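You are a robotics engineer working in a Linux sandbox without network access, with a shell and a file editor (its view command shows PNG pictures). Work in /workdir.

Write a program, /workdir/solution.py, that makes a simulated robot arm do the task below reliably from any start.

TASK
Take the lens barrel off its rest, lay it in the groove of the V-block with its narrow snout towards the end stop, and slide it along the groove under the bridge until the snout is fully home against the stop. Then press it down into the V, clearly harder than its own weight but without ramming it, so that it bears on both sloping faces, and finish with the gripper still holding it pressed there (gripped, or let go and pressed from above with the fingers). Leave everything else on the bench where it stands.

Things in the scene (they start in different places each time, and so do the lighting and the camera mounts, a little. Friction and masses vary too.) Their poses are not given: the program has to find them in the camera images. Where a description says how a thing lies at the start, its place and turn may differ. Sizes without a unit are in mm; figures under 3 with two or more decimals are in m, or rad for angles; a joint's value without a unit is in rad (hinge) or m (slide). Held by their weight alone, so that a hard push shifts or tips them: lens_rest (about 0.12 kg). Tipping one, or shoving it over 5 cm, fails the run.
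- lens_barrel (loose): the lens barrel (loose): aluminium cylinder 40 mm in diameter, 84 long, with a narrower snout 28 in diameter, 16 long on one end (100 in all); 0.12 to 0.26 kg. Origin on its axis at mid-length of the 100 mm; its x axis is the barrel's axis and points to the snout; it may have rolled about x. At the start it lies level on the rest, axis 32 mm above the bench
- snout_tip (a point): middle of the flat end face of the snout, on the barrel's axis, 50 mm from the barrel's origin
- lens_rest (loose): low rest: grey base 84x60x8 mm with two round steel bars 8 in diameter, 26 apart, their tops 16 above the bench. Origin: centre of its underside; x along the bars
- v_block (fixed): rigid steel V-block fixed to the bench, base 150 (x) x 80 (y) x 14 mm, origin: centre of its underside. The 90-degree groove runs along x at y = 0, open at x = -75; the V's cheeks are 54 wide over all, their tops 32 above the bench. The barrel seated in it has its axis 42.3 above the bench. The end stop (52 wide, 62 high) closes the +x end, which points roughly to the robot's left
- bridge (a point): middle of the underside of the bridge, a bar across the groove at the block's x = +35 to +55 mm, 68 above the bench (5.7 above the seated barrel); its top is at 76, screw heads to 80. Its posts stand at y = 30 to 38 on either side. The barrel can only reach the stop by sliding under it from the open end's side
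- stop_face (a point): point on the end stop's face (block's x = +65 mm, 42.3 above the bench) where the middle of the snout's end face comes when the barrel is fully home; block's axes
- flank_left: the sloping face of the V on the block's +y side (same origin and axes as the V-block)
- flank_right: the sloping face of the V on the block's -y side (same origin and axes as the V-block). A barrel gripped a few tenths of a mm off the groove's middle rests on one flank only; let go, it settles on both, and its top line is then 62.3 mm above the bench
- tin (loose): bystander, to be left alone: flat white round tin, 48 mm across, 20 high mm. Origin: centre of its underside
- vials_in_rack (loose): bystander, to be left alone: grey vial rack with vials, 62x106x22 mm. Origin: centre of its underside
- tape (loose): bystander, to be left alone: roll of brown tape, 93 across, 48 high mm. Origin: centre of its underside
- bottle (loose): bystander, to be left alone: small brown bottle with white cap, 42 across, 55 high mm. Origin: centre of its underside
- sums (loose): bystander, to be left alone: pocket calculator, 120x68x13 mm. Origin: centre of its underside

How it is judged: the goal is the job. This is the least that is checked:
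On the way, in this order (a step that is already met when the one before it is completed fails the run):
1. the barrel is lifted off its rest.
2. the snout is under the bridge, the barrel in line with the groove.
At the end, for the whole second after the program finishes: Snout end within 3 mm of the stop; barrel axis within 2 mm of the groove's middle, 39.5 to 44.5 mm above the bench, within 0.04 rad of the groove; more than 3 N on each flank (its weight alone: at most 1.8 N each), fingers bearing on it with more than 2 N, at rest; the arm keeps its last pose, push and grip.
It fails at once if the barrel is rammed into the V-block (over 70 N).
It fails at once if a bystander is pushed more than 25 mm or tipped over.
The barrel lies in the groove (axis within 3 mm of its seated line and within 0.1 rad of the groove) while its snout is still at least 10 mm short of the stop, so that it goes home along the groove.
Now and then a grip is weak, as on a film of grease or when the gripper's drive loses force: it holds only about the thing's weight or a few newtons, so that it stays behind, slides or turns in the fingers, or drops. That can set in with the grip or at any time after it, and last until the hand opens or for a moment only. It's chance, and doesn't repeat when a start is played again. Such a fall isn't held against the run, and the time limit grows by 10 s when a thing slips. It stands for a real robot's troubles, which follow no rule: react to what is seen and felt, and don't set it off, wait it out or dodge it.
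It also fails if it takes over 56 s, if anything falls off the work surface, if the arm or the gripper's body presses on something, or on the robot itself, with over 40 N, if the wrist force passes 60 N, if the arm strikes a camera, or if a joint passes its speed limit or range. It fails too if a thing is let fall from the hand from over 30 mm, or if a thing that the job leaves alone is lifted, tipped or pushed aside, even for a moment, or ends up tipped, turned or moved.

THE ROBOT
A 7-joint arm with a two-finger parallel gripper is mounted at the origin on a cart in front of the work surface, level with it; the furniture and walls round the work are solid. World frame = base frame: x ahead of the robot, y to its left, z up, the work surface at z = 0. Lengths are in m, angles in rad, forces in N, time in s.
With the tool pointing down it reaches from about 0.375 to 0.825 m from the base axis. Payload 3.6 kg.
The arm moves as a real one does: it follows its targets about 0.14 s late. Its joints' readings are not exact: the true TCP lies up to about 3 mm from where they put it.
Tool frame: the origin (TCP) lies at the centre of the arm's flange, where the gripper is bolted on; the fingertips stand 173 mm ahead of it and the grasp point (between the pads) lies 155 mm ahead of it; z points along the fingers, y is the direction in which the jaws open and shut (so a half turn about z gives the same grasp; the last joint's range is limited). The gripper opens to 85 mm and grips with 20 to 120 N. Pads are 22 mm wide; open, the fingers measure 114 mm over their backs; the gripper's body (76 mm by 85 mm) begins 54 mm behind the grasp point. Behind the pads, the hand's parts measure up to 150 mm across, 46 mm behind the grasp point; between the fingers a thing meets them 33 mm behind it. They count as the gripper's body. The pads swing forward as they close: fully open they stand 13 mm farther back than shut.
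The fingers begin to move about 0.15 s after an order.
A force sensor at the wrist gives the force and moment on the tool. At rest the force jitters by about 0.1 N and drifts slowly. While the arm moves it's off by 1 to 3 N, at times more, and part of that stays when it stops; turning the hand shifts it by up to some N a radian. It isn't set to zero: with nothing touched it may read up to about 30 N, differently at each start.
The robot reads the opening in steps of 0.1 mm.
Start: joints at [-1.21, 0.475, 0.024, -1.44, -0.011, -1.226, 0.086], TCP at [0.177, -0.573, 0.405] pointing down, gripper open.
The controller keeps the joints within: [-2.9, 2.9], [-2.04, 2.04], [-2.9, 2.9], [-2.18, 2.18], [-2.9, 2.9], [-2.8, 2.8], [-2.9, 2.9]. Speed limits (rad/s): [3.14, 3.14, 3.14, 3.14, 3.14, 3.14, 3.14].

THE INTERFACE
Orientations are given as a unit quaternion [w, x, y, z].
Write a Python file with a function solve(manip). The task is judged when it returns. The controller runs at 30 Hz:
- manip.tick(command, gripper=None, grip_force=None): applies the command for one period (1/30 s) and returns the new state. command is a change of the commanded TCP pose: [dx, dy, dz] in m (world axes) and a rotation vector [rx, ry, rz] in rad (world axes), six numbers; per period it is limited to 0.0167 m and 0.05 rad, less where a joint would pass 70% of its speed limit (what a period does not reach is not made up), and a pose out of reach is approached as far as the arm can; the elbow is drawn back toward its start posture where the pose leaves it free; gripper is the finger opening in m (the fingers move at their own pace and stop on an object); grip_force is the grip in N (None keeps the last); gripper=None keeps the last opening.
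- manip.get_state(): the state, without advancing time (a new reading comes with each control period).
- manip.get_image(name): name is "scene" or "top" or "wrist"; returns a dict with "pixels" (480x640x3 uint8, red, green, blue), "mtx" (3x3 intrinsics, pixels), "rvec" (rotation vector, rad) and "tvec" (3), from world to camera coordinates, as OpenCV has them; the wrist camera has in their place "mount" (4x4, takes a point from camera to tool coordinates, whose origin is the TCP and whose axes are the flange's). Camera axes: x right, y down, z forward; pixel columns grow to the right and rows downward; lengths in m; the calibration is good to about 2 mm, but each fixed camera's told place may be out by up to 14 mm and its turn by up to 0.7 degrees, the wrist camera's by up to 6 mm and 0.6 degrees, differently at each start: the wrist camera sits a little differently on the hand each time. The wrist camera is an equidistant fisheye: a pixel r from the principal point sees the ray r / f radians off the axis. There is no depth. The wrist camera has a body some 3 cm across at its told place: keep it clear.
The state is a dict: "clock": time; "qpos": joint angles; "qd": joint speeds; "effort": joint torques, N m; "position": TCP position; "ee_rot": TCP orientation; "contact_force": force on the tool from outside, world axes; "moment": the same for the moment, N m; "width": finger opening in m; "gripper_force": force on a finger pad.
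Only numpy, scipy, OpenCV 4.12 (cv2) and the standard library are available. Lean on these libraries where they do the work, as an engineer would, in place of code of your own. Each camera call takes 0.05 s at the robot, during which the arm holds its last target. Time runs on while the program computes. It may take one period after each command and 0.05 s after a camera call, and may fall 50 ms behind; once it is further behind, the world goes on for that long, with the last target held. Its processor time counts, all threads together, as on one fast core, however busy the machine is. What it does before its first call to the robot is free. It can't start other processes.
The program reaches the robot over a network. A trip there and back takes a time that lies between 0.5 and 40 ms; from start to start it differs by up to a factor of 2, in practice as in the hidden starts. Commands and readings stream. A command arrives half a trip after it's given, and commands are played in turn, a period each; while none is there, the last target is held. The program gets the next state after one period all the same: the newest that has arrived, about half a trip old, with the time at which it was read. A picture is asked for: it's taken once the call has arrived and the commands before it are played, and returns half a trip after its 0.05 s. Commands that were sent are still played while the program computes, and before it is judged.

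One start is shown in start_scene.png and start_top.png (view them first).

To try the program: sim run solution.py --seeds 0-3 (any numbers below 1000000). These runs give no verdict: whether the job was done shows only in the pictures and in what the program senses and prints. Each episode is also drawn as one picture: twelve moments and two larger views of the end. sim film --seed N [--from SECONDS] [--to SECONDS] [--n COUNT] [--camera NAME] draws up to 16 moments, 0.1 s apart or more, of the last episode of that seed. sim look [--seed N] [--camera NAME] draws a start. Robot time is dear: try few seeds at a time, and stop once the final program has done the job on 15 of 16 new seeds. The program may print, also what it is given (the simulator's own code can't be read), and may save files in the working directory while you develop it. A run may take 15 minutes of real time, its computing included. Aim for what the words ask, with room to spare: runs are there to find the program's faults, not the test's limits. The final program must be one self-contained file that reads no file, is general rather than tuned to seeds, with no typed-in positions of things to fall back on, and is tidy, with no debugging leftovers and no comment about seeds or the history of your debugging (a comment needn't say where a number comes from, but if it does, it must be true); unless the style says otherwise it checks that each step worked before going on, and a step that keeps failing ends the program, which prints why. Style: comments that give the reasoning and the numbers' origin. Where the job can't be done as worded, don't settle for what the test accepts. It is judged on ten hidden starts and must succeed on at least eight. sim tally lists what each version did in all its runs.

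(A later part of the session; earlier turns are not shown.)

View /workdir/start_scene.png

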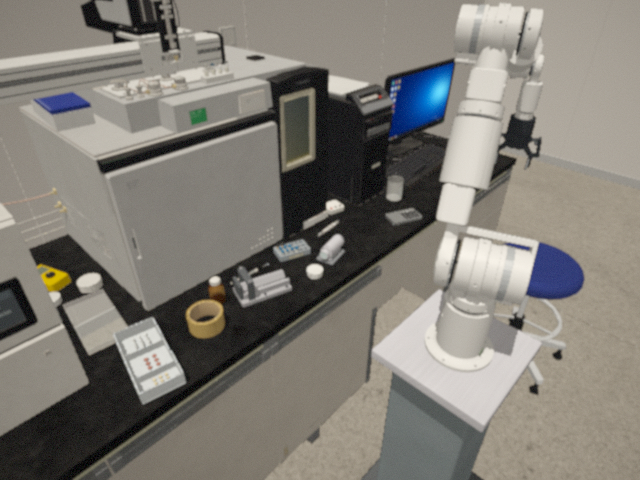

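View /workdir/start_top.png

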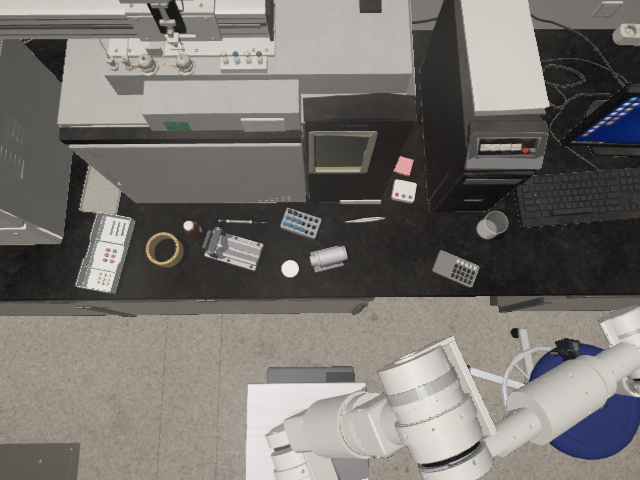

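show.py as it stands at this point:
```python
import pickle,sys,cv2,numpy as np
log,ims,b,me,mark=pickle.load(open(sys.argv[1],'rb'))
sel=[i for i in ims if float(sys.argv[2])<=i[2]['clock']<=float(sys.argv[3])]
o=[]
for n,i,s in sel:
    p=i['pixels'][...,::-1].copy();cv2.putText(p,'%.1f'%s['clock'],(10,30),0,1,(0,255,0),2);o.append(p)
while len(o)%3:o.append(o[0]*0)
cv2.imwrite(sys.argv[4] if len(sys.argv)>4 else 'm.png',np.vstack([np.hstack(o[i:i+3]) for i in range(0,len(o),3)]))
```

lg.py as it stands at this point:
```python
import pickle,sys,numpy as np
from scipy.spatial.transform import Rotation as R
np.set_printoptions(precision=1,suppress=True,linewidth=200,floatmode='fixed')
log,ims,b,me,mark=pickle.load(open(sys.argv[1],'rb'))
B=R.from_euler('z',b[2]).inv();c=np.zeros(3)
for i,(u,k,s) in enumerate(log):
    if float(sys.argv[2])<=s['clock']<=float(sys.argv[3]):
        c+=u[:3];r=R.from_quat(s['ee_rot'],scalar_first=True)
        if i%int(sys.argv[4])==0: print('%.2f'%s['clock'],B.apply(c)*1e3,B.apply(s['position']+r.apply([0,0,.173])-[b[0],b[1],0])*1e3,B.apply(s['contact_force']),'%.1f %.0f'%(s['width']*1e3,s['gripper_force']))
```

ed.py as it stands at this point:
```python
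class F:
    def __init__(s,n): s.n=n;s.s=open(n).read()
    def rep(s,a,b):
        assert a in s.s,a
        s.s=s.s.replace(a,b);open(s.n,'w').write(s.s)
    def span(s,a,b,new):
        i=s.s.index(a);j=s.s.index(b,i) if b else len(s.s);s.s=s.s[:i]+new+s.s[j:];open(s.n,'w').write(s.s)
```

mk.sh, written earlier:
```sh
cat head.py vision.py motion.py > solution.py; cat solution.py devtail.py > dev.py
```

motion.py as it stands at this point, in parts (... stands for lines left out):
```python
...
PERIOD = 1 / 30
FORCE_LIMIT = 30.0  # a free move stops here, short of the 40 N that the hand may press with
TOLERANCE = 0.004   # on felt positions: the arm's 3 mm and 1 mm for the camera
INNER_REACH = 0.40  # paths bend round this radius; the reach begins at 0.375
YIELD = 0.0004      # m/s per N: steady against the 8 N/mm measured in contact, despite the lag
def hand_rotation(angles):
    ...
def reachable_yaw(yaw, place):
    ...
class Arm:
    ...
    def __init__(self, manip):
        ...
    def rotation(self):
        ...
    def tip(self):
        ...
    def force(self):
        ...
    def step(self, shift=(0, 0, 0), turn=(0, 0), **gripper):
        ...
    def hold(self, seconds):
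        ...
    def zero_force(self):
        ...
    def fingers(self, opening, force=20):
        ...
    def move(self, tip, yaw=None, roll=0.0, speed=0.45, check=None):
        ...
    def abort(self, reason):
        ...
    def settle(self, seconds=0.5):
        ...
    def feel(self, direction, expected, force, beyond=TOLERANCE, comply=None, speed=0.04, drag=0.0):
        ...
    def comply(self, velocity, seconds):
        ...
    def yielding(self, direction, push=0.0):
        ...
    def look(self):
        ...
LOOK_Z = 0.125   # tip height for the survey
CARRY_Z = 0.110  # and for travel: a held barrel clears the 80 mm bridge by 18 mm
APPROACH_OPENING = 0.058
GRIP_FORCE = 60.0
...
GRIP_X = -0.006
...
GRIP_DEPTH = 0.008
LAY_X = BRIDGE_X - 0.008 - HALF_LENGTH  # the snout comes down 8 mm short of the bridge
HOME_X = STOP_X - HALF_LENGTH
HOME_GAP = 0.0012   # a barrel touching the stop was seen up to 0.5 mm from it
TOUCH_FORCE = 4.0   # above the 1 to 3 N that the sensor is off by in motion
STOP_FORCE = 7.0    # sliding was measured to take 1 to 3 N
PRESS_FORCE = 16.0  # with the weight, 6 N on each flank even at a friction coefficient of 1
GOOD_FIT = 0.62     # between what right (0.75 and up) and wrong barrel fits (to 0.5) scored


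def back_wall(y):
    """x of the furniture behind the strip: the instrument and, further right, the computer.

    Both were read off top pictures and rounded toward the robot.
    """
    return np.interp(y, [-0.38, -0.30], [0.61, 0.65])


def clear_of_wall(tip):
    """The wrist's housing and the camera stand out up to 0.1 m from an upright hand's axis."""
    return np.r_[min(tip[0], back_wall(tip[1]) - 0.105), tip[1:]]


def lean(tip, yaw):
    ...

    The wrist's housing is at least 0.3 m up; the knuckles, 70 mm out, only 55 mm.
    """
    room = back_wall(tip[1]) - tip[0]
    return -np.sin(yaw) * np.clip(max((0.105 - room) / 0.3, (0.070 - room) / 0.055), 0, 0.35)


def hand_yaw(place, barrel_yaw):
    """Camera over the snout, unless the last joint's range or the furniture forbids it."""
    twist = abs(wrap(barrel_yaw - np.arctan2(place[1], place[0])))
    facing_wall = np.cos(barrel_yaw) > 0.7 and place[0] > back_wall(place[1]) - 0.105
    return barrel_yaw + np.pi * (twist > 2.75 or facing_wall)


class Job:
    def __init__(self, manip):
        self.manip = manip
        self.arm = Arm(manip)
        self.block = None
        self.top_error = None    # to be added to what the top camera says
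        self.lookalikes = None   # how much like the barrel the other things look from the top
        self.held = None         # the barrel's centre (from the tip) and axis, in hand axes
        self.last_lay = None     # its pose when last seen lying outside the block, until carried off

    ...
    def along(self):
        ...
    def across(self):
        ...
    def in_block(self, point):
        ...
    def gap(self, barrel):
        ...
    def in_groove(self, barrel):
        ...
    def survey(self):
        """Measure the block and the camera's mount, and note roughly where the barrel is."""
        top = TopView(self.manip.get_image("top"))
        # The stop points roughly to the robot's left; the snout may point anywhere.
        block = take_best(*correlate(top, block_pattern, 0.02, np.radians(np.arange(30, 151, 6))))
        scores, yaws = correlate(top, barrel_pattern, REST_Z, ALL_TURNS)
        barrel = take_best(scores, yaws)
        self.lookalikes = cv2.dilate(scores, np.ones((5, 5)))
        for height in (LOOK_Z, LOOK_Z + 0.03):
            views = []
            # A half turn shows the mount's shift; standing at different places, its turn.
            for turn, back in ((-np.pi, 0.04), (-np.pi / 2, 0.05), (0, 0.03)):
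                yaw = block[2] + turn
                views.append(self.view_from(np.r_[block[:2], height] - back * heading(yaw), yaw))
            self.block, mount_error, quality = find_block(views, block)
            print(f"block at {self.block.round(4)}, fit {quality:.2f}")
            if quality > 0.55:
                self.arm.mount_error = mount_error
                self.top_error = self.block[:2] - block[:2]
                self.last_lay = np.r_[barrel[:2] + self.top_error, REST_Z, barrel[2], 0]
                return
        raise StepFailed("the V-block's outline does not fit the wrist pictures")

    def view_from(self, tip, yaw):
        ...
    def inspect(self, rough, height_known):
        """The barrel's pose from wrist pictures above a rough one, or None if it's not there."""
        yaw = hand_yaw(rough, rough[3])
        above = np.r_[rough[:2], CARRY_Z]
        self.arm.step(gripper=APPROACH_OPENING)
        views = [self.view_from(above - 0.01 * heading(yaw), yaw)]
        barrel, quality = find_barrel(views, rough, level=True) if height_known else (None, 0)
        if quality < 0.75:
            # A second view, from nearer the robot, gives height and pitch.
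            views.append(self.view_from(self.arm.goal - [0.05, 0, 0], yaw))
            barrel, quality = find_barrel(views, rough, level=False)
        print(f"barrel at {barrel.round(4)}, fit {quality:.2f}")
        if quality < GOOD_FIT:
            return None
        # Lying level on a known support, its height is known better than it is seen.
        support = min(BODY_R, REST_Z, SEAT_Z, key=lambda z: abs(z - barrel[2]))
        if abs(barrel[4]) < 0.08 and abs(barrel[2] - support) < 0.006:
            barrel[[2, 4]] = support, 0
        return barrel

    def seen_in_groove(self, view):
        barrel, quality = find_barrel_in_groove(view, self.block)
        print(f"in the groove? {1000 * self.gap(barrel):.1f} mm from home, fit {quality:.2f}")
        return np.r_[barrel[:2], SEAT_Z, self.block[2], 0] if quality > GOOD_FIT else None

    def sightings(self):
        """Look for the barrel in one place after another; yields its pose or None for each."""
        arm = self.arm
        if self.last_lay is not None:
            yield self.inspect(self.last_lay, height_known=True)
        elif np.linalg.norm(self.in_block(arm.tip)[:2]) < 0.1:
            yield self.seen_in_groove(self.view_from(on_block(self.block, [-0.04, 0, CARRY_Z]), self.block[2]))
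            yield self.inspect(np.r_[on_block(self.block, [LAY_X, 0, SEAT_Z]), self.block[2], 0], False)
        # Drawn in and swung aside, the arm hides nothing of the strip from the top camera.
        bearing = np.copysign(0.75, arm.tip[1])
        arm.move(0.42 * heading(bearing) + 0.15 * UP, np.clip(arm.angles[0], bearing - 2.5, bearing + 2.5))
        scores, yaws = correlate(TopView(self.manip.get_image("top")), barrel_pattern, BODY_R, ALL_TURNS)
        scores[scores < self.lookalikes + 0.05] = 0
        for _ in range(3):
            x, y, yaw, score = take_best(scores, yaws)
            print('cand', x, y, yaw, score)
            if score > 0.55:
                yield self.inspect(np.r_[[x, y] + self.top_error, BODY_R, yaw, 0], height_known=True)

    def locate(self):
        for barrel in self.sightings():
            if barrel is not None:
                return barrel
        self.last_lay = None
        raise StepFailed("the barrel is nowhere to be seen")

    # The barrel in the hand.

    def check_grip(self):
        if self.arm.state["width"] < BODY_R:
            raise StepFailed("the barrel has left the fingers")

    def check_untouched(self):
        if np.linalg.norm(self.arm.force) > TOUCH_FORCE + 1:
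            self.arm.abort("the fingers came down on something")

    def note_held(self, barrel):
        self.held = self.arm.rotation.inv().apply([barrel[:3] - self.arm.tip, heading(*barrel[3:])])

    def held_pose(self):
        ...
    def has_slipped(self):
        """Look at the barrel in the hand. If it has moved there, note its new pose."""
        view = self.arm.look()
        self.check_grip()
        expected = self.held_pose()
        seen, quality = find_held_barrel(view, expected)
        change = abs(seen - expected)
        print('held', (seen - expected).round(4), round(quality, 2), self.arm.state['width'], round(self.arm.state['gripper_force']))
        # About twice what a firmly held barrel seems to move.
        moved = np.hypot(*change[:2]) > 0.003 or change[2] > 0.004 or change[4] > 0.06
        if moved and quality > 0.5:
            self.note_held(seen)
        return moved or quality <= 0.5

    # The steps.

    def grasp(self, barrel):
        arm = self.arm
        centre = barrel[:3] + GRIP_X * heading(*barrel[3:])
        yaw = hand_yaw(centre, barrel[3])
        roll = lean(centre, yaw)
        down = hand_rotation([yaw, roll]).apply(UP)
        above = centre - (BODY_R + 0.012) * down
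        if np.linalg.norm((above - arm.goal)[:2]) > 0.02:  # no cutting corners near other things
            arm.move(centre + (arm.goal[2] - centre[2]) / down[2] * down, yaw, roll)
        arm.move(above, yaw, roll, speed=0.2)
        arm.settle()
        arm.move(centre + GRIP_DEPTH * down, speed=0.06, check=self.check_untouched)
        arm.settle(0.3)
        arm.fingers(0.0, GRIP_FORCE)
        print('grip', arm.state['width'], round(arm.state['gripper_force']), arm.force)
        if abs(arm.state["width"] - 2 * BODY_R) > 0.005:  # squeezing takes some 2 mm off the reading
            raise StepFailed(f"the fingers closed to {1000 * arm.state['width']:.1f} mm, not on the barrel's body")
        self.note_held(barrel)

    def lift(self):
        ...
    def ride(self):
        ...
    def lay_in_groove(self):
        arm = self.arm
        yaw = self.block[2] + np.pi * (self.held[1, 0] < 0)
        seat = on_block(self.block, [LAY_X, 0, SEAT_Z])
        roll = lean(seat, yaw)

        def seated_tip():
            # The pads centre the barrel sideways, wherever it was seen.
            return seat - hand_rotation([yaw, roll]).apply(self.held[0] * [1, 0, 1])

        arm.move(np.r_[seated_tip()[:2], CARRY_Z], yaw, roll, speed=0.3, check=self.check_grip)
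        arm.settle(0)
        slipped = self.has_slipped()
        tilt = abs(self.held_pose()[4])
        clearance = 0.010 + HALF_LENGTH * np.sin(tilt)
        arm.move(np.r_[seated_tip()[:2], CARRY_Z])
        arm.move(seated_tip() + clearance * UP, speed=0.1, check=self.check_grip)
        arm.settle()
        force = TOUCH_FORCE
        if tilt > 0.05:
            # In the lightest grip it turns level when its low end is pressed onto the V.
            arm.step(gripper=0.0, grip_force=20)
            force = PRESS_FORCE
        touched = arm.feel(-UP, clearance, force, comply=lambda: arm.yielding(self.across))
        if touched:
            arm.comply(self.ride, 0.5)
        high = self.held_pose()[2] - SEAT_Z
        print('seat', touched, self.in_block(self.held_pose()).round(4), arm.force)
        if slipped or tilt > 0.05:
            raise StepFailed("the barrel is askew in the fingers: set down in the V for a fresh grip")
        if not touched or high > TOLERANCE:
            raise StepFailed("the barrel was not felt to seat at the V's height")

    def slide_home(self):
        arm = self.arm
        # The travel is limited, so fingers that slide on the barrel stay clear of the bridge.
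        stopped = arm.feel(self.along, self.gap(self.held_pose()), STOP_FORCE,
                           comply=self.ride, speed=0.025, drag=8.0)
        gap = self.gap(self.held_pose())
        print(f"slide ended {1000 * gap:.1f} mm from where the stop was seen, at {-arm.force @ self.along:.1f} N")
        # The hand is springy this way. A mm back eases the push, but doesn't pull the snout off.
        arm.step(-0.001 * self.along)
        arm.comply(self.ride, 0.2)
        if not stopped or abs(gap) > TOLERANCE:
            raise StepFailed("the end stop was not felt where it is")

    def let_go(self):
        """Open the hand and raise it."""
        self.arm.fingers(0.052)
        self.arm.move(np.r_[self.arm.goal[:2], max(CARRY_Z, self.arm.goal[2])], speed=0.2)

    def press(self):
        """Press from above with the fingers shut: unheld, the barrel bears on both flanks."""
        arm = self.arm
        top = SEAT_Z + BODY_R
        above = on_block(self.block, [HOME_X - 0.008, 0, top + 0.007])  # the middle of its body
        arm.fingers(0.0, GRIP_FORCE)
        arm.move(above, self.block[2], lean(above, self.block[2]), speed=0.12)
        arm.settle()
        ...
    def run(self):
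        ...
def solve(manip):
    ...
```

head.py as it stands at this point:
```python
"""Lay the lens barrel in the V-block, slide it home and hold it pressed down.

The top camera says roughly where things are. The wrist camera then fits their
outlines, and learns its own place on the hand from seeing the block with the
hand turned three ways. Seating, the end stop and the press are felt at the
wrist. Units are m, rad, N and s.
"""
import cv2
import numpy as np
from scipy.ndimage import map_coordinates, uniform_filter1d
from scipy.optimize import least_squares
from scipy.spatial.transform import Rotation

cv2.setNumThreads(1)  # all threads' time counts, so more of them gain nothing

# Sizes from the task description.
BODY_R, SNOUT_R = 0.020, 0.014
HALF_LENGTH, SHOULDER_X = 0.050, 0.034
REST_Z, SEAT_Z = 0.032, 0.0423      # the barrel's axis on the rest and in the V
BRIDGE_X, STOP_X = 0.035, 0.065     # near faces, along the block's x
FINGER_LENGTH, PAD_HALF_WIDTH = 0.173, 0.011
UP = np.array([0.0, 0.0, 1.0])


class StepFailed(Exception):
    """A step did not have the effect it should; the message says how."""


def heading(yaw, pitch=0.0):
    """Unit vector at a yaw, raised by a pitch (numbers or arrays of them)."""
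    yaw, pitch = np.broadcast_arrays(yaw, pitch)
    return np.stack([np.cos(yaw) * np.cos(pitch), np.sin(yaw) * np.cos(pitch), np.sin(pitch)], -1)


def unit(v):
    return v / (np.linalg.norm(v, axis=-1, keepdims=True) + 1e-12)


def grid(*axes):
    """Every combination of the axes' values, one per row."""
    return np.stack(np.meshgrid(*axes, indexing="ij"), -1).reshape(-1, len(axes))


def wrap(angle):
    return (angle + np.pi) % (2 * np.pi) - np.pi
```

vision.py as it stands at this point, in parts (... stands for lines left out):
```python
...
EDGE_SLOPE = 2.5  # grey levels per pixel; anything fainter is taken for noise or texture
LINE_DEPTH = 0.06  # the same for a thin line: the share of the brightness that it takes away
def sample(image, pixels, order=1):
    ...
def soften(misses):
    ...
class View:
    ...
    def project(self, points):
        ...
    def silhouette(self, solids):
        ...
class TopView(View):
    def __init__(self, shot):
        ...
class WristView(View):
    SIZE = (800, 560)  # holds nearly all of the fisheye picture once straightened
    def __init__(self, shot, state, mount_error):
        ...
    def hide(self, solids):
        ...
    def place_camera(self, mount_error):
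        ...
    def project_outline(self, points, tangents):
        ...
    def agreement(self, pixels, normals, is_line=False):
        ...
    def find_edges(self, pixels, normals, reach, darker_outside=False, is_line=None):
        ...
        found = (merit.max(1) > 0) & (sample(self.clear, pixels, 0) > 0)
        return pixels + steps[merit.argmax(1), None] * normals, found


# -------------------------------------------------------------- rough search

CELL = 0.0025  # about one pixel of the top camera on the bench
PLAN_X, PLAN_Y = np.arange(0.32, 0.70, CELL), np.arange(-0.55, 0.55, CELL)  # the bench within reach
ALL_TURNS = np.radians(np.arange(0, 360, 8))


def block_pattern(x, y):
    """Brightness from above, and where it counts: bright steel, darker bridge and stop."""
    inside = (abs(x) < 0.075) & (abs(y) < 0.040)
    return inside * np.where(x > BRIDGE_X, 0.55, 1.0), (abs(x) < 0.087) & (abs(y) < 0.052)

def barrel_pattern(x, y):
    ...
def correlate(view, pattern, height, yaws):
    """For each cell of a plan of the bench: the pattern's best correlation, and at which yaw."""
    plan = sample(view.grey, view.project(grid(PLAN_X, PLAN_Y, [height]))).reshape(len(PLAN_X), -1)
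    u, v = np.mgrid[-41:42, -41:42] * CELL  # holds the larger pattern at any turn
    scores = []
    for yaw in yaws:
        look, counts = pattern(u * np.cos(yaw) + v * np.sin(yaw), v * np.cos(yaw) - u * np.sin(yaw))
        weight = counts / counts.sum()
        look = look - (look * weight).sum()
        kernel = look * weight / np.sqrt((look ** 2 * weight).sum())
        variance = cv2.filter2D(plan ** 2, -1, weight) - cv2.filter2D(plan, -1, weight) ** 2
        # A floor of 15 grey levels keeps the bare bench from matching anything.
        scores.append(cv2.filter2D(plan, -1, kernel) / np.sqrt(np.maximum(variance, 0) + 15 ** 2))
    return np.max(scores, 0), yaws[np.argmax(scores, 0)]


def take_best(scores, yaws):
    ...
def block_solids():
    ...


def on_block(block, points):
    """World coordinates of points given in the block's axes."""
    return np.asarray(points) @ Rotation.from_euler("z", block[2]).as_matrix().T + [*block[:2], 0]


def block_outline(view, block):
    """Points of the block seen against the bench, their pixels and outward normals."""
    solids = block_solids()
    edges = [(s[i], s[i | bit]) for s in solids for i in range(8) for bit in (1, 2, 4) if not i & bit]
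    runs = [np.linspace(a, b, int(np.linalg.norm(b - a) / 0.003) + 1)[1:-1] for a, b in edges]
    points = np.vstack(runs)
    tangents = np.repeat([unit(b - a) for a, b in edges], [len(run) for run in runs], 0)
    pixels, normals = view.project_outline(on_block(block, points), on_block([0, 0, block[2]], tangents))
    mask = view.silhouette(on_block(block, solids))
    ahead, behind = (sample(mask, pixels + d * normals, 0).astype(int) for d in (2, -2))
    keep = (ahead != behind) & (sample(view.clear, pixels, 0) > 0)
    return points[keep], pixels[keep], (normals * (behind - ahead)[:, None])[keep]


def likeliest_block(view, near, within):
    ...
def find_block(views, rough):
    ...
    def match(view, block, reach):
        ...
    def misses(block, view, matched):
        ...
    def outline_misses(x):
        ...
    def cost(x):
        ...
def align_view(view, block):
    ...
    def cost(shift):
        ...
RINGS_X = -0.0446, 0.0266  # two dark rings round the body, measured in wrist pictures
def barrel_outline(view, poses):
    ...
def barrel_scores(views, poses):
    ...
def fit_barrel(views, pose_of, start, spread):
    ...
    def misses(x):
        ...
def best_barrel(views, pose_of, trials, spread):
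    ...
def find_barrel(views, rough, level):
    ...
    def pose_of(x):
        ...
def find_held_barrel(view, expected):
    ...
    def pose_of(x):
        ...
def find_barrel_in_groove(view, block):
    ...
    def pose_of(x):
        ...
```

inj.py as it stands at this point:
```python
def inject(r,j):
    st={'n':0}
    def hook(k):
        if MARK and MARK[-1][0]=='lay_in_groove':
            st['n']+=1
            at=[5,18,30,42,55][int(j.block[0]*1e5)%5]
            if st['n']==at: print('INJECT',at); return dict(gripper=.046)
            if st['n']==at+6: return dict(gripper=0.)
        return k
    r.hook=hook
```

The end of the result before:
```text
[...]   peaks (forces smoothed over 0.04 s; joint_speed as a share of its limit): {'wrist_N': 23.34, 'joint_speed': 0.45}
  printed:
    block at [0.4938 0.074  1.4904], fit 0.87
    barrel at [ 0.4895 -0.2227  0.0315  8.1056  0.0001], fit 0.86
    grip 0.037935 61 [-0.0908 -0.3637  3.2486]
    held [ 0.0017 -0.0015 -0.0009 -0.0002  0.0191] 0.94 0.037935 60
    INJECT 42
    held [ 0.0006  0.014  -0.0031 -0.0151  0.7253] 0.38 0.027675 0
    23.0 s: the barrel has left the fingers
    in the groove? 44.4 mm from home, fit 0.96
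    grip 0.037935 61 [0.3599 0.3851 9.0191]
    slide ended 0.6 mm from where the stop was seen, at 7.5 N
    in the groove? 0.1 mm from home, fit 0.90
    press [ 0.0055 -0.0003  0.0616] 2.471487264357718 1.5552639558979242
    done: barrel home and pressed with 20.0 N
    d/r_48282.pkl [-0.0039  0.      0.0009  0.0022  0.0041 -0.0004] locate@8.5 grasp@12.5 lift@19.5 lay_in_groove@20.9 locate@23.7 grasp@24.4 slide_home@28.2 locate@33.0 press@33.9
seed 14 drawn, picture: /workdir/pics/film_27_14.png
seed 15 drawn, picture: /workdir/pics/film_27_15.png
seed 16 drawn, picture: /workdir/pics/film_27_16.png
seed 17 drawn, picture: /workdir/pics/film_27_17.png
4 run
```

```bash
cd /workdir; python3 show.py d/r_52051.pkl 16 40; python3 show.py d/r_48282.pkl 9 13 m2.png; sim film --seed 16 --from 15.6 --to 19 --n 12 --camera scene; python3 lg.py d/r_52051.pkl 37.2 38.6 2
```

View /workdir/m.png

View /workdir/m2.png

View /workdir/pics/film_27_16.png

```text
picture: /workdir/pics/part_0_16.png
37.20 [ 0.0  0.0 -1.9] [154.9 -25.3  36.2] [ 4.3 -9.0 -3.6] 58.0 0
37.27 [ 0.0  0.0 -5.5] [155.0 -24.8  32.2] [ 4.3 -8.9 -3.6] 58.0 0
37.33 [ 0.0  0.0 -8.8] [155.1 -24.2  28.2] [ 4.8 -9.1 -3.5] 58.0 0
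37.40 [  0.0   0.0 -11.6] [155.2 -23.8  24.5] [ 4.6 -9.5 -3.3] 58.0 0
37.47 [  0.0   0.0 -13.7] [155.2 -23.5  21.1] [ 5.0 -8.7 -3.2] 58.0 0
37.53 [  0.0   0.0 -15.2] [155.3 -23.3  18.1] [ 4.5 -8.6 -2.8] 58.0 0
37.60 [  0.0   0.0 -16.0] [155.3 -23.2  15.8] [ 4.5 -9.2 -3.7] 58.0 0
37.67 [ -0.0  -0.3 -15.4] [155.2 -23.2  14.7] [  6.1 -10.2  15.4] 58.0 9
37.73 [ -0.1  -1.0 -13.9] [155.2 -23.3  14.5] [  6.4 -10.8  22.7] 58.0 13
37.80 [ -0.1  -1.4 -13.2] [155.2 -23.3  14.6] [  5.8 -10.0  17.5] 58.0 10
37.87 [ -0.1  -1.4 -13.2] [155.2 -23.3  14.8] [ 4.9 -9.9  9.6] 58.0 6
37.93 [ -0.1  -1.4 -13.2] [155.2 -23.1  15.0] [  4.4 -10.0   4.5] 58.0 4
38.00 [ -0.1  -1.4 -13.2] [155.3 -23.4  15.5] [  6.6 -10.7  15.8] 52.5 9
38.07 [ -0.1  -1.4 -13.2] [155.4 -23.9  15.7] [  5.9 -10.2  11.0] 52.1 7
38.13 [ -0.1  -1.4 -13.2] [155.4 -23.8  15.7] [  5.7 -10.1  11.1] 52.0 7
38.20 [ -0.1  -1.4 -12.8] [155.4 -23.8  15.7] [  5.9 -10.1  11.1] 52.0 7
38.27 [-0.1 -1.4 -9.3] [155.4 -23.7  15.7] [  6.0 -10.0  10.1] 52.0 7
38.33 [-0.1 -1.4 -2.6] [155.5 -22.9  15.9] [ 4.8 -9.3  6.4] 52.0 5
38.40 [-0.1 -1.4  6.9] [155.7 -21.0  16.6] [ 4.6 -8.8 -4.6] 52.0 0
38.47 [-0.1 -1.4 18.4] [155.3 -20.2  21.2] [ 4.8 -9.4 -4.8] 52.0 0
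38.53 [-0.1 -1.4 31.1] [154.3 -20.8  29.9] [ 5.6 -9.7 -3.8] 52.0 0
38.60 [-0.1 -1.4 44.0] [153.2 -21.4  40.6] [ 5.2 -9.1 -4.0] 52.0 0
```

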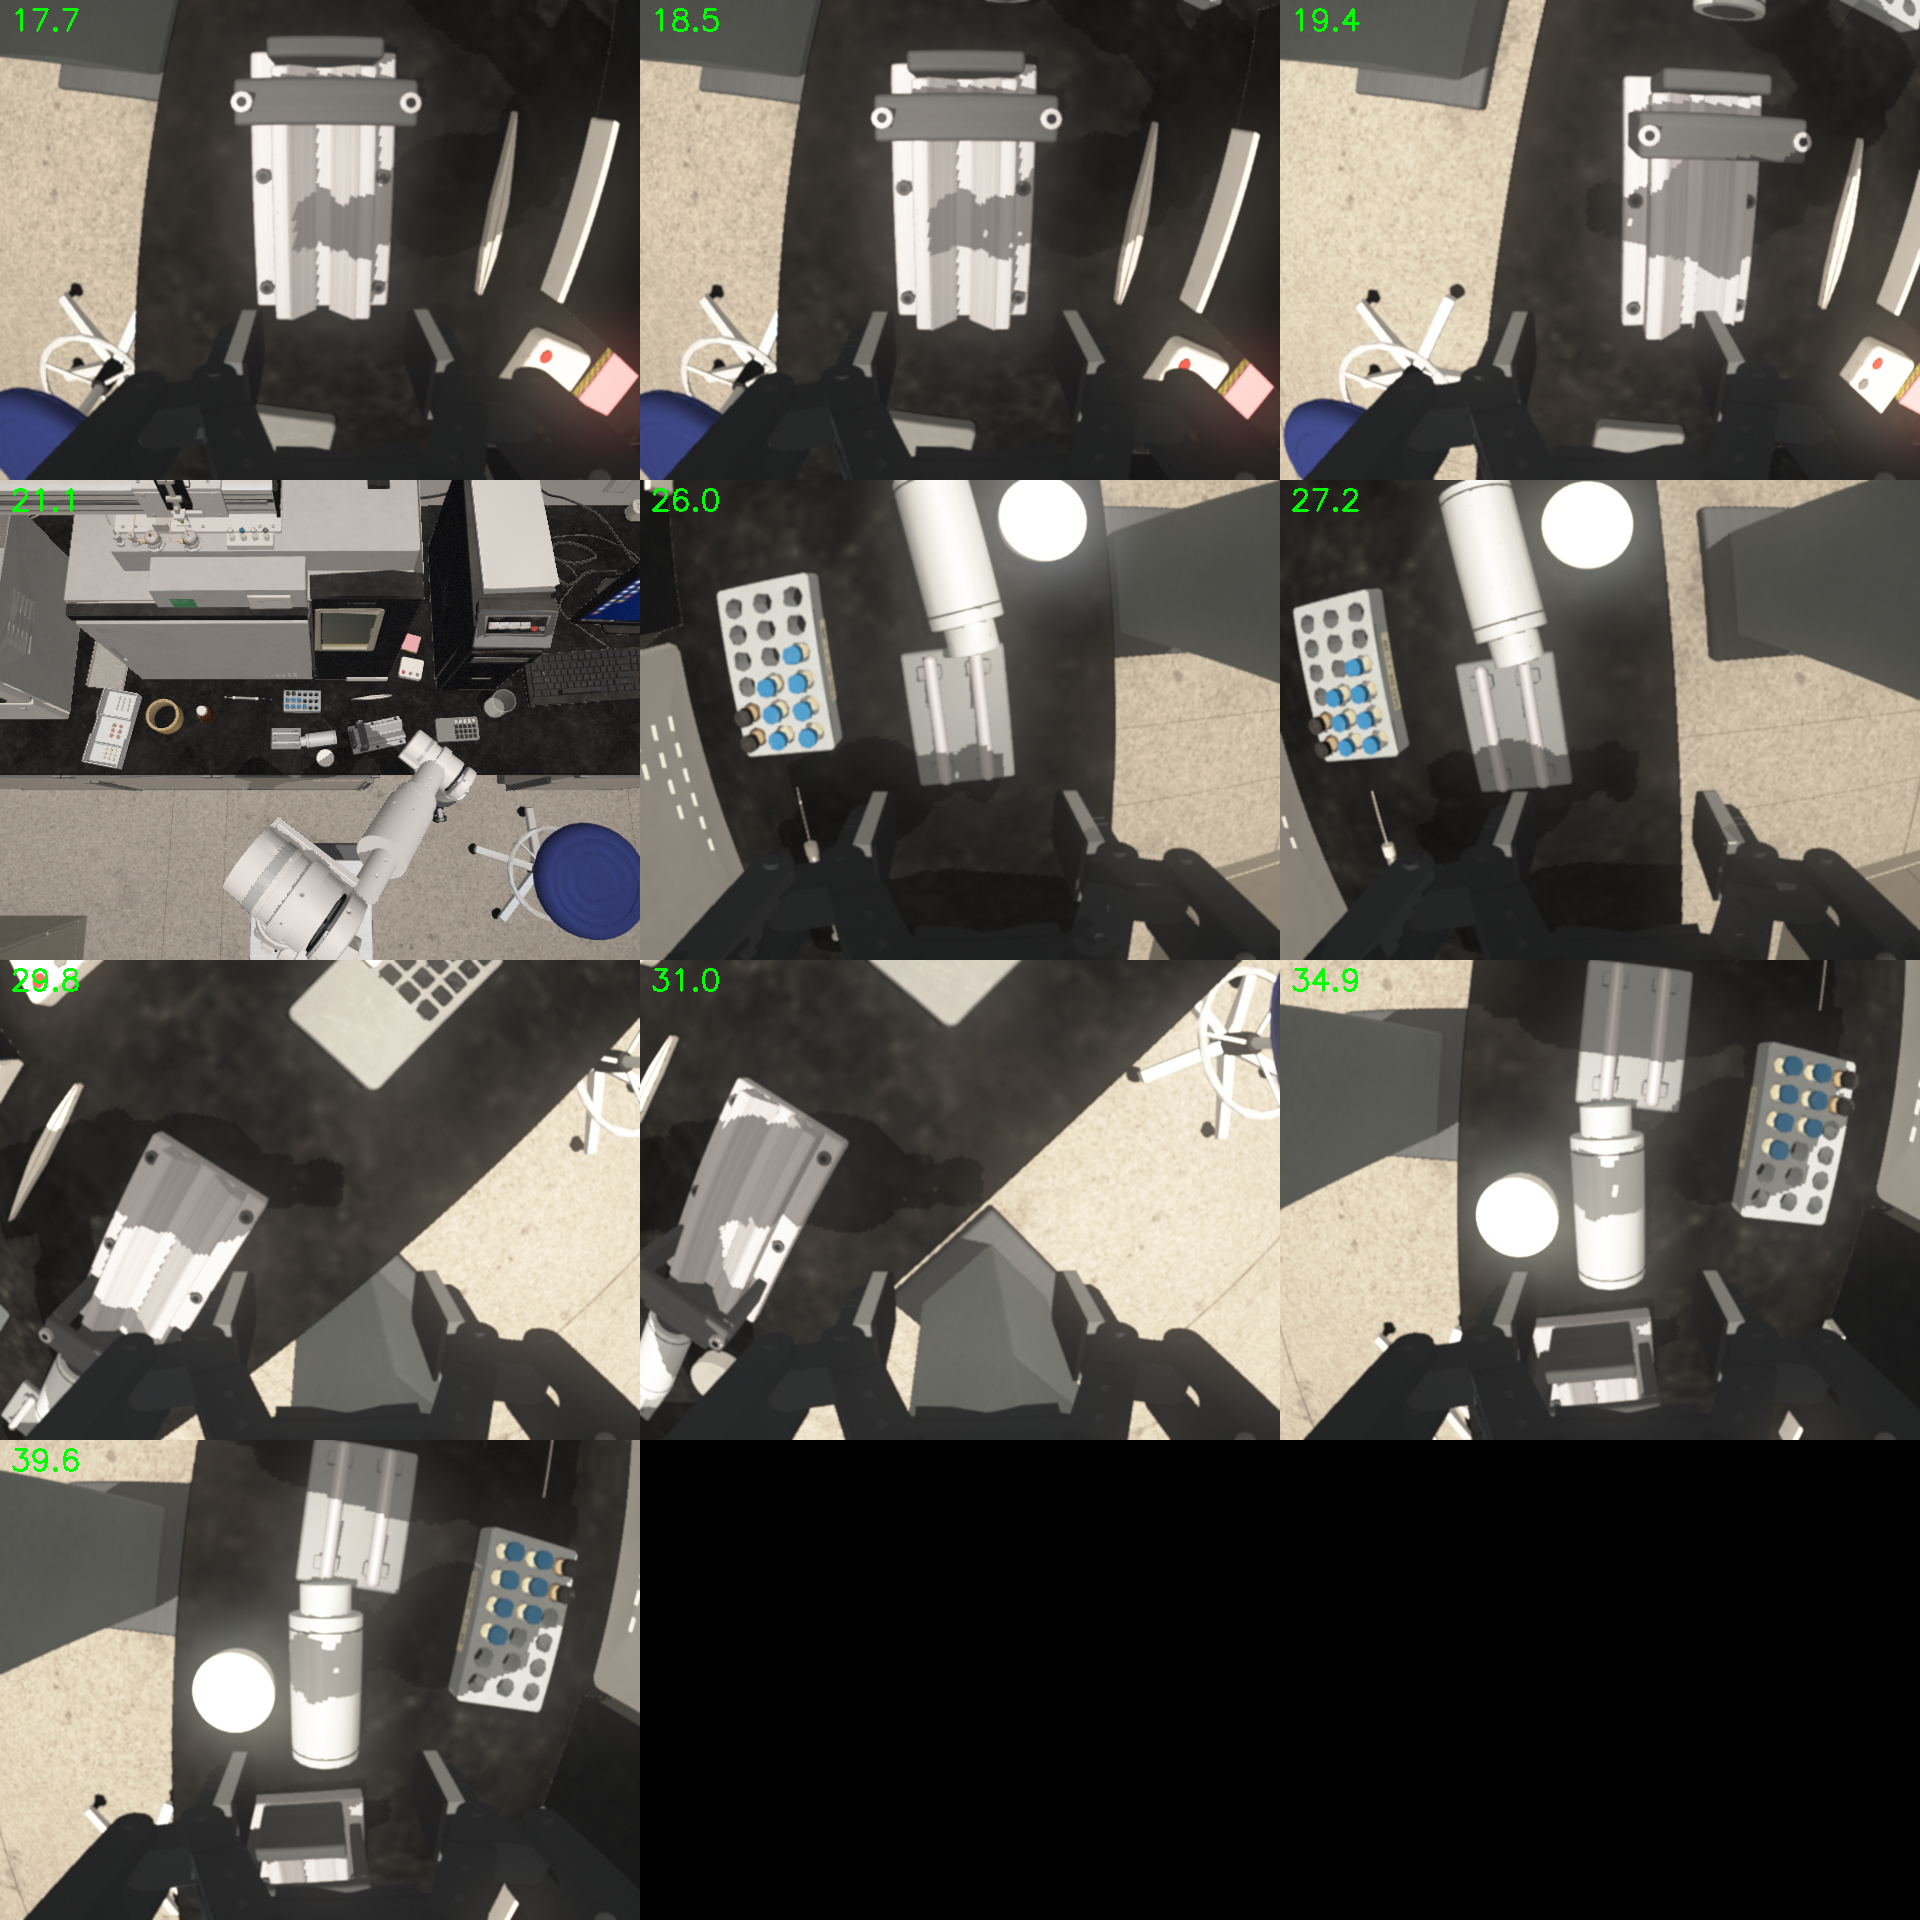

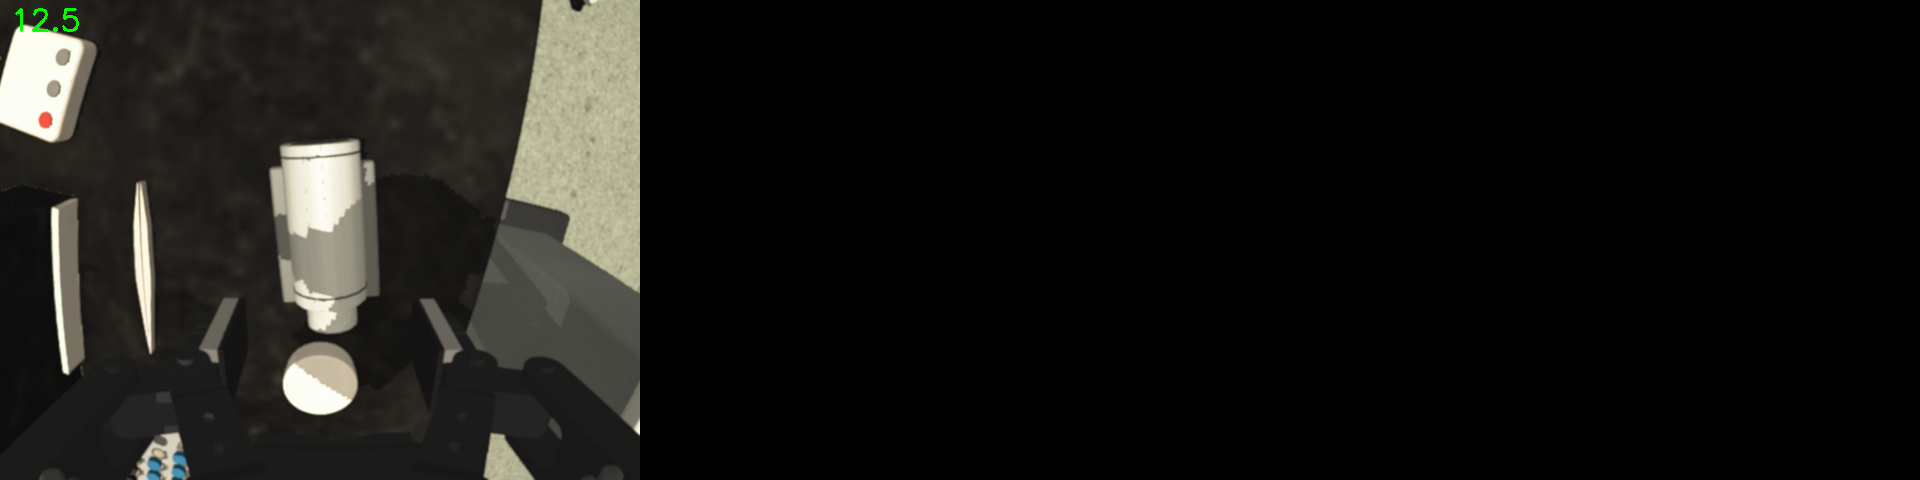

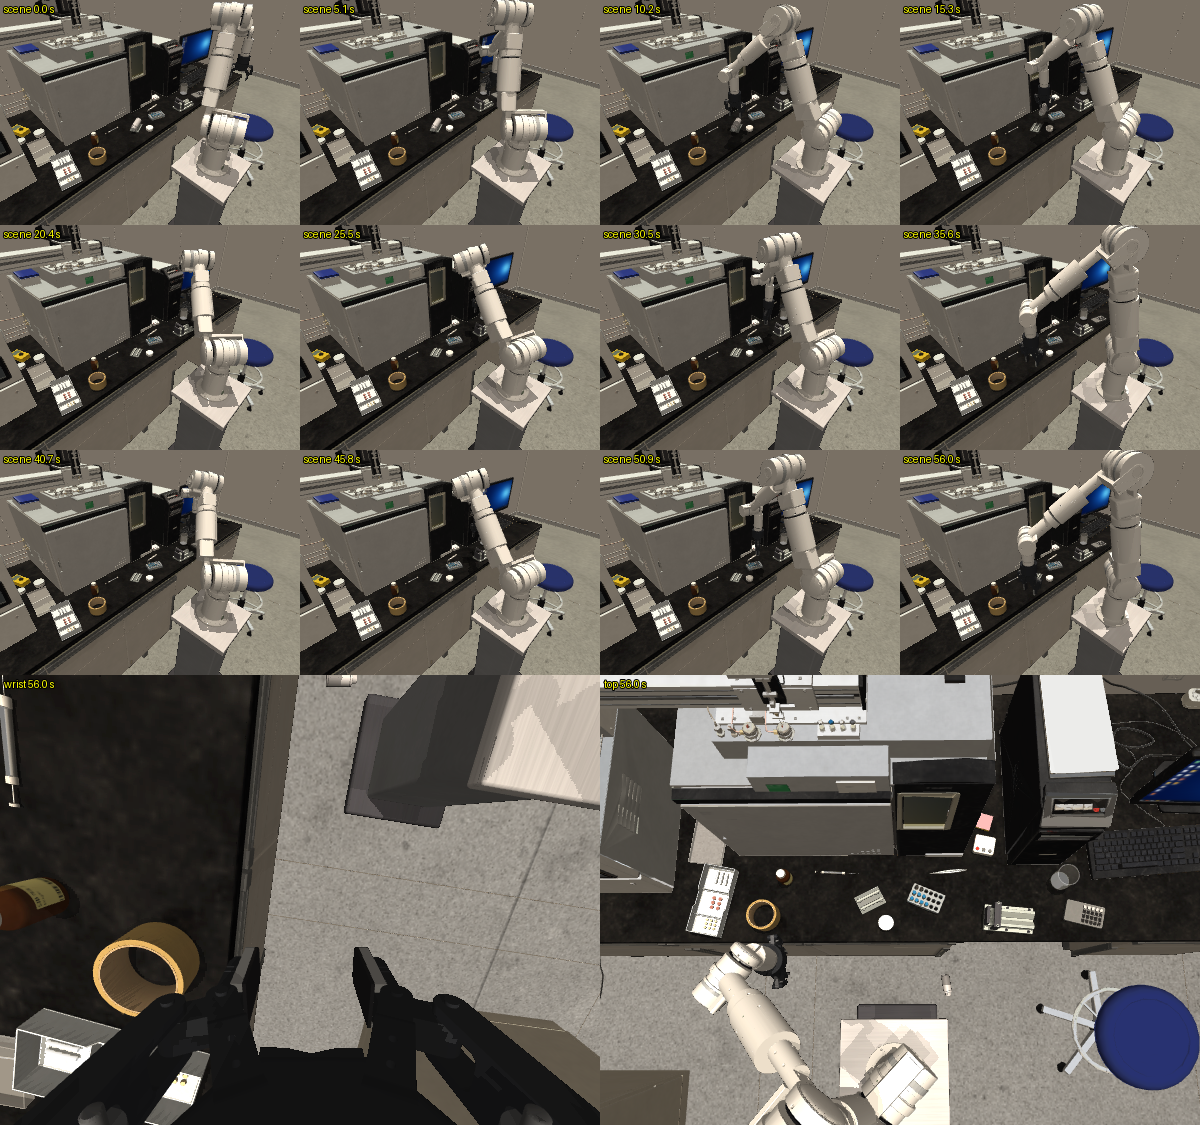

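```bash
cd /workdir; python3 - <<'E'
from ed import F
v=F('vision.py');m=F('motion.py');h=F('head.py')
i=m.s.index("def back_wall");j=m.s.index("def clear_of_wall");bw=m.s[i:j];m.rep(bw,"")
h.rep("def heading(",bw+"def heading(")
v.rep("PLAN_X, PLAN_Y = np.arange(0.32, 0.70, CELL), np.arange(-0.55, 0.55, CELL)  # the bench within reach","""PLAN_X, PLAN_Y = np.arange(0.32, 0.70, CELL), np.arange(-0.55, 0.55, CELL)
# The free strip of bench before the robot. The plan is wider, so that whole patterns fit in.
ON_STRIP = (PLAN_X[:, None] > 0.37) & (PLAN_X[:, None] < back_wall(PLAN_Y)) & (abs(PLAN_Y) < 0.47)""")
v.rep("return np.max(scores, 0), yaws","return np.max(scores, 0) * ON_STRIP, yaws")
v.s+='''def clutter_beside(view, barrel, x):
    """Share of the bench that is not bare where fingers would come down to grip at x."""
    frame = barrel[[0, 1, 3]]
    around = np.linspace(-0.08, 0.08, 17)
    bench = np.percentile(sample(view.grey, view.project(on_block(frame, grid(around, around, [0])))), 30)
    out = np.linspace(0.024, 0.036, 7)
    footprints = grid(x + np.linspace(-1.2, 1.2, 13) * PAD_HALF_WIDTH, np.r_[out, -out], [barrel[2]])
    return np.mean(sample(view.grey, view.project(on_block(frame, footprints))) > bench + 55)


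'''
v.rep("on_block(","to_world(");m.rep("on_block(","to_world(")
v.span("def to_world","def block_outline",'''def to_world(frame, points):
    """World coordinates of points given in a frame (x, y, yaw) that lies on the bench."""
    return np.asarray(points) @ Rotation.from_euler("z", frame[2]).as_matrix().T + [*frame[:2], 0]


''')
m.rep("        self.lookalikes = None   # how much like the barrel the other things look from the top\n","        self.first_top = None    # the top picture before anything was moved\n        self.view = None         # the wrist view from above the barrel\n        self.blocked = []        # places along the barrel where the fingers met something\n")
m.rep('''        top = TopView(self.manip.get_image("top"))
        # The stop''','''        top = self.first_top = TopView(self.manip.get_image("top"))
        # The stop''')
m.span("        scores, yaws = correlate(top, barrel_pattern, REST_Z","        for height in","        barrel = take_best(*correlate(top, barrel_pattern, REST_Z, ALL_TURNS))\n")
m.rep('''def hand_yaw(place, barrel_yaw):
    """Camera over the snout, unless the last joint's range or the furniture forbids it."""''','''def hand_yaw(place, barrel_yaw):
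    """The yaw wished for, or half a turn on if the last joint's range or the furniture forbids it."""''')
m.rep("barrel_yaw","wish")
m.rep("        yaw = hand_yaw(rough, rough[3])\n","        yaw = hand_yaw(rough, rough[3] + np.pi * (np.cos(rough[3] - self.arm.angles[0]) < 0))\n")
m.rep("        views = [self.view_from(above - 0.01 * heading(yaw), yaw)]\n","        self.view = self.view_from(above - 0.01 * heading(yaw), yaw)\n        views = [self.view]\n")
m.span("    def sightings","    def locate",'''    def sightings(self):
        """Look for the barrel in one place after another; yields its pose or None for each."""
        arm = self.arm
        over_block = np.linalg.norm(self.in_block(arm.tip)[:2]) < 0.1
        if self.last_lay is not None:
            yield self.inspect(self.last_lay, height_known=True)
        elif over_block:
            yield self.inspect_groove()

        # A fallen barrel shows in what has grown brighter in the top picture. Drawn in and
        # swung aside, the arm is out of that picture of the strip.
        bearing = np.copysign(1.0, arm.tip[1])
        arm.move(0.42 * heading(bearing) + LOOK_Z * UP, np.clip(arm.angles[0], bearing - 2.5, bearing + 2.5))
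        top = TopView(self.manip.get_image("top"))
        top.grey = np.maximum(top.grey - self.first_top.grey, 0)
        scores, yaws = correlate(top, barrel_pattern, BODY_R, ALL_TURNS)
        for _ in range(2):
            x, y, yaw, score = take_best(scores, yaws)
            print('cand', x, y, yaw, score)
            if score > 0.6:
                yield self.inspect(np.r_[[x, y] + self.top_error, BODY_R, yaw, 0], height_known=True)

        # On the bright block or back on its rest it would not show that way.
        yield self.inspect_groove()
        yield self.inspect(np.r_[to_world(self.block, [LAY_X, 0, SEAT_Z]), self.block[2], 0], height_known=False)
        yield self.inspect(self.first_lay, height_known=False)

''')
m.rep("self.last_lay = np.r_[barrel[:2] + self.top_error","self.first_lay = self.last_lay = np.r_[barrel[:2] + self.top_error")
m.rep("        self.last_lay = None     # its pose when","        self.first_lay = None    # its rough pose on the rest\n        self.last_lay = None     # its pose when")
m.rep('''    def seen_in_groove(self, view):
''','''    def inspect_groove(self):
        """The barrel's pose if it lies in the V. From over the bridge both its ends show."""
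        self.arm.step(gripper=APPROACH_OPENING)
        view = self.view_from(to_world(self.block, [-0.04, 0, CARRY_Z]), self.block[2])
''')
m.rep('''        if np.linalg.norm(self.arm.force) > TOUCH_FORCE + 1:
            self.arm.abort("the fingers came down on something")''','''        self.check_grip()
        if np.linalg.norm(self.arm.force) > 1.5 * TOUCH_FORCE:
            self.arm.abort("something is in the way down")''')
m.rep('''    def check_untouched(self):
        self.check_grip()
''','''    def check_untouched(self):
''')
m.rep("speed=0.1, check=self.check_grip)\n        arm.settle()\n","speed=0.1, check=self.check_untouched)\n        arm.settle()\n        self.check_grip()\n")
m.span("    def grasp(","        yaw = hand_yaw(centre",'''    def grip_place(self, barrel):
        """Where to grip a fallen barrel: where the fingers have room, else near its middle."""
        return min((GRIP_X, -0.017, -0.028, -0.039, 0.010, 0.023), key=lambda x: (
            clutter_beside(self.view, barrel, x) + self.blocked.count(x) + 2 * abs(x - GRIP_X)))

    def grasp(self, barrel):
        """Grip across the body, if possible with the camera over the snout."""
        arm = self.arm
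        # A fallen barrel may lie close to other things: come down slowly, opened less wide.
        fallen = barrel[2] not in (REST_Z, SEAT_Z)
        x, opening, speed = (self.grip_place(barrel), 0.049, 0.025) if fallen else (GRIP_X, APPROACH_OPENING, 0.05)
        arm.step(gripper=opening)
        centre = barrel[:3] + x * heading(*barrel[3:])
''')
m.rep("        arm.move(centre + GRIP_DEPTH * down, speed=0.06, check=self.check_untouched)\n",'''        try:
            arm.move(centre + GRIP_DEPTH * down, speed=speed, check=self.check_untouched)
        except StepFailed:
            self.blocked.append(x)
            raise
''')
m.rep('''        # The travel is limited, so''','''        if (arm.tip - self.held_pose()[:3]) @ self.along > 0:
            raise StepFailed("gripped this near the snout, the fingers would meet the bridge")
        # The travel is limited, so''')
m.span("    def let_go","        self.arm.move(np.r_[self.arm.goal[:2], max",'''    def let_go(self):
        """Open the hand a little and raise it. A barrel still held aloft is set down first."""
        arm = self.arm
        if self.held is not None and arm.state["width"] > BODY_R and arm.tip[2] > SEAT_Z:
            arm.feel(-UP, arm.tip[2] + GRIP_DEPTH - BODY_R, TOUCH_FORCE, speed=0.02)
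        self.held = None
        arm.fingers(0.050)
''')
m.rep("        self.arm.move(np.r_[self.arm.goal[:2], max(CARRY_Z, self.arm.goal[2])]","        arm.move(np.r_[arm.goal[:2], max(CARRY_Z, arm.goal[2])]")
E
sed -i 's/\[5,18,30,42,55\]\[int(j.block\[0\]\*1e5)%5\]/18 if abs(j.block[1]+.182)<.002 else [4,14,24,32][int(j.block[0]*1e5)%4]/' inj.py
sh mk.sh; rm d/r_*; sim run dev2.py --seeds 14,18,19,20
```

```text
seed 14: ran (61.89 s, 3.18 s of it while the program computed)
  peaks (forces smoothed over 0.04 s; joint_speed as a share of its limit): {'wrist_N': 16.75, 'joint_speed': 0.45}
  printed:
    block at [ 0.4888 -0.1822  1.7885], fit 0.81
    barrel at [ 0.4803  0.0716  0.0322  1.5826 -0.0001], fit 0.92
    grip 0.037935 60 [-0.9289 -0.8547  4.8524]
    held [ 0.0013  0.     -0.0003  0.0045  0.0052] 0.97 0.037935 60
    INJECT 18
    16.3 s: the barrel has left the fingers
    in the groove? -1.6 mm from home, fit 0.40
    cand 0.47000000000000014 -0.005000000000011662 1.6755160819145565 0.9359138607978821
    barrel at [ 0.4731 -0.0207  0.0194  1.7119 -0.0001], fit 0.94
    grip 0.037935 62 [ 0.1115 -0.0747  1.9394]
    held [ 0.0002  0.0007 -0.0102  0.004   0.0039] 0.99 0.03834 6
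    29.0 s: the grip does not hold the barrel
    barrel at [ 0.4747 -0.0207  0.0192  1.717  -0.0001], fit 0.99
    grip 0.037935 62 [-0.0577  0.2609  5.9272]
    held [0.0007 0.0008 0.0003 0.0001 0.0228] 0.95 0.037935 61
    held [ 0.0007  0.0007 -0.0002  0.0019  0.0261] 0.75 0.037935 61
    seat True [-0.0231  0.0001  0.0412] [-2.0692  0.9828  8.2394]
    43.2 s: gripped this near the snout, the fingers would meet the bridge
    in the groove? 36.6 mm from home, fit 0.84
    grip 0.037935 63 [-0.3318 -0.4815  3.3082]
    slide ended -4.0 mm from where the stop was seen, at 2.0 N
    52.9 s: the end stop was not felt where it is
    in the groove? 0.7 mm from home, fit 0.89
    press [0.006  0.0007 0.0616] 3.1312528533468456 -0.6747112418091572
    done: barrel home and pressed with 16.1 N
    d/r_52051.pkl [ 0.0035 -0.0015 -0.0018  0.0007 -0.0031  0.0021] locate@7.8 grasp@9.6 lift@13.7 lay_in_groove@15.1 locate@17.0 grasp@21.9 lift@27.6 locate@30.1 grasp@31.0 lift@36.5 lay_in_groove@38.0 slide_home@43.2 locate@44.3 grasp@45.2 slide_home@49.4 locate@53.9 press@54.9
seed 18: ran (46.44 s, 2.53 s of it while the program computed)
  peaks (forces smoothed over 0.04 s; joint_speed as a share of its limit): {'wrist_N': 18.03, 'joint_speed': 0.44}
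  printed:
    block at [ 0.4516 -0.2316  1.3165], fit 0.91
    barrel at [0.5157 0.2635 0.0321 1.4543 0.0001], fit 0.92
    grip 0.037935 61 [-0.4139  0.195   2.9808]
    held [ 0.0004 -0.0002 -0.0002  0.0036  0.002 ] 0.95 0.037935 61
    INJECT 24
    16.6 s: the barrel has left the fingers
    cand 0.5025000000000002 0.1274999999999855 1.3962634015954636 0.9515110850334167
    barrel at [0.4999 0.1146 0.0204 1.4145 0.0002], fit 1.00
    grip 0.037935 63 [-0.2537 -0.1    15.5143]
    held [ 0.0002 -0.0005  0.0004 -0.0001 -0.0024] 1.0 0.037935 61
    held [ 0.0003 -0.0008 -0.     -0.0034 -0.0059] 0.84 0.037935 61
    seat True [-0.023  -0.0001  0.0424] [-0.0909  0.6017  9.9993]
    slide ended 0.2 mm from where the stop was seen, at 8.1 N
    in the groove? -0.3 mm from home, fit 0.76
    press [0.0056 0.0004 0.0616] 1.9515521073288356 0.9137143133320983
    done: barrel home and pressed with 18.0 N
    d/r_50816.pkl [ 0.0039 -0.0012  0.0015  0.0025  0.0006  0.0026] locate@7.5 grasp@10.0 lift@13.9 lay_in_groove@15.3 locate@17.4 grasp@21.4 lift@26.3 lay_in_groove@27.8 slide_home@33.8 locate@38.5 press@39.4
seed 19: stopped at 56.00 s: out of time (56.0 s, 2.69 s of it while the program computed)
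  peaks (forces smoothed over 0.04 s; joint_speed as a share of its limit): {'wrist_N': 20.71, 'joint_speed': 0.56}
  printed:
    block at [ 0.4624 -0.1772  1.3022], fit 0.86
    barrel at [0.4689 0.1346 0.0317 1.4093 0.0001], fit 0.97
    grip 0.037935 60 [-1.5745 -0.0218  4.8998]
    held [ 0.0005 -0.0006 -0.0013 -0.0001  0.0085] 1.0 0.037935 60
    INJECT 14
    16.0 s: the barrel has left the fingers
    cand 0.47750000000000015 0.06499999999998685 0.6981317007977318 0.9395569562911987
    barrel at [0.4665 0.0466 0.0198 0.6691 0.0001], fit 1.00
    25.4 s: something is in the way down
    barrel at [0.4663 0.0468 0.0198 0.6692 0.0001], fit 0.99
    grip 0.037935 62 [-0.1431  0.3244 13.4474]
    held [-0.0008 -0.0003 -0.0009 -0.0056  0.0053] 0.98 0.037935 61
    held [-0.0004 -0.0011 -0.0005 -0.0039 -0.0168] 0.89 0.037935 60
    seat True [-0.023  -0.0003  0.0424] [ 3.8854 -1.4087  3.1989]
    39.8 s: gripped this near the snout, the fingers would meet the bridge
    in the groove? 37.8 mm from home, fit 0.96
    grip 0.037935 60 [ 0.1442 -0.2992 10.293 ]
    slide ended 0.6 mm from where the stop was seen, at 7.9 N
    in the groove? -0.1 mm from home, fit 0.87
    d/r_52153.pkl [ 0.0021  0.0024 -0.0017  0.001  -0.0028  0.0017] locate@7.8 grasp@9.7 lift@13.6 lay_in_groove@15.0 locate@16.7 grasp@20.9 locate@26.5 grasp@27.4 lift@33.2 lay_in_groove@34.7 slide_home@39.8 locate@40.8 grasp@41.8 slide_home@46.1 locate@50.8 press@51.8
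seed 20: stopped at 24.80 s: the arm or the gripper's body pressed on something with over 40 N (gripper body on gas_chromatograph_c0) (24.8 s, 2.22 s of it while the program computed)
  peaks (forces smoothed over 0.04 s; joint_speed as a share of its limit): {'wrist_N': 42.63, 'joint_speed': 0.45}
  printed:
    block at [ 0.4489 -0.2119  1.5853], fit 0.92
    barrel at [ 0.5213  0.1323  0.0318  1.9385 -0.0001], fit 1.00
    grip 0.037935 61 [-0.4766 -0.3059  4.1313]
    held [ 0.0016  0.0012 -0.0011  0.0026  0.0013] 1.0 0.037935 60
    INJECT 4
    15.8 s: the barrel has left the fingers
    cand 0.6250000000000002 0.11999999999998567 1.53588974175501 0.94801926612854
    barrel at [0.6288 0.1295 0.0185 1.5667 0.    ], fit 1.00
    23.2 s: something is in the way down
    24.6 s: the hand ran into something
    d/r_50580.pkl [ 0.0003 -0.0005 -0.0001 -0.0006  0.0025  0.0035] locate@7.5 grasp@9.6 lift@13.7 lay_in_groove@15.1 locate@16.5 grasp@20.6 locate@24.1
seed 14 drawn, picture: /workdir/pics/film_31_14.png
seed 18 drawn, picture: /workdir/pics/film_31_18.png
seed 19 drawn, picture: /workdir/pics/film_31_19.png
seed 20 drawn, picture: /workdir/pics/film_31_20.png
4 run
```

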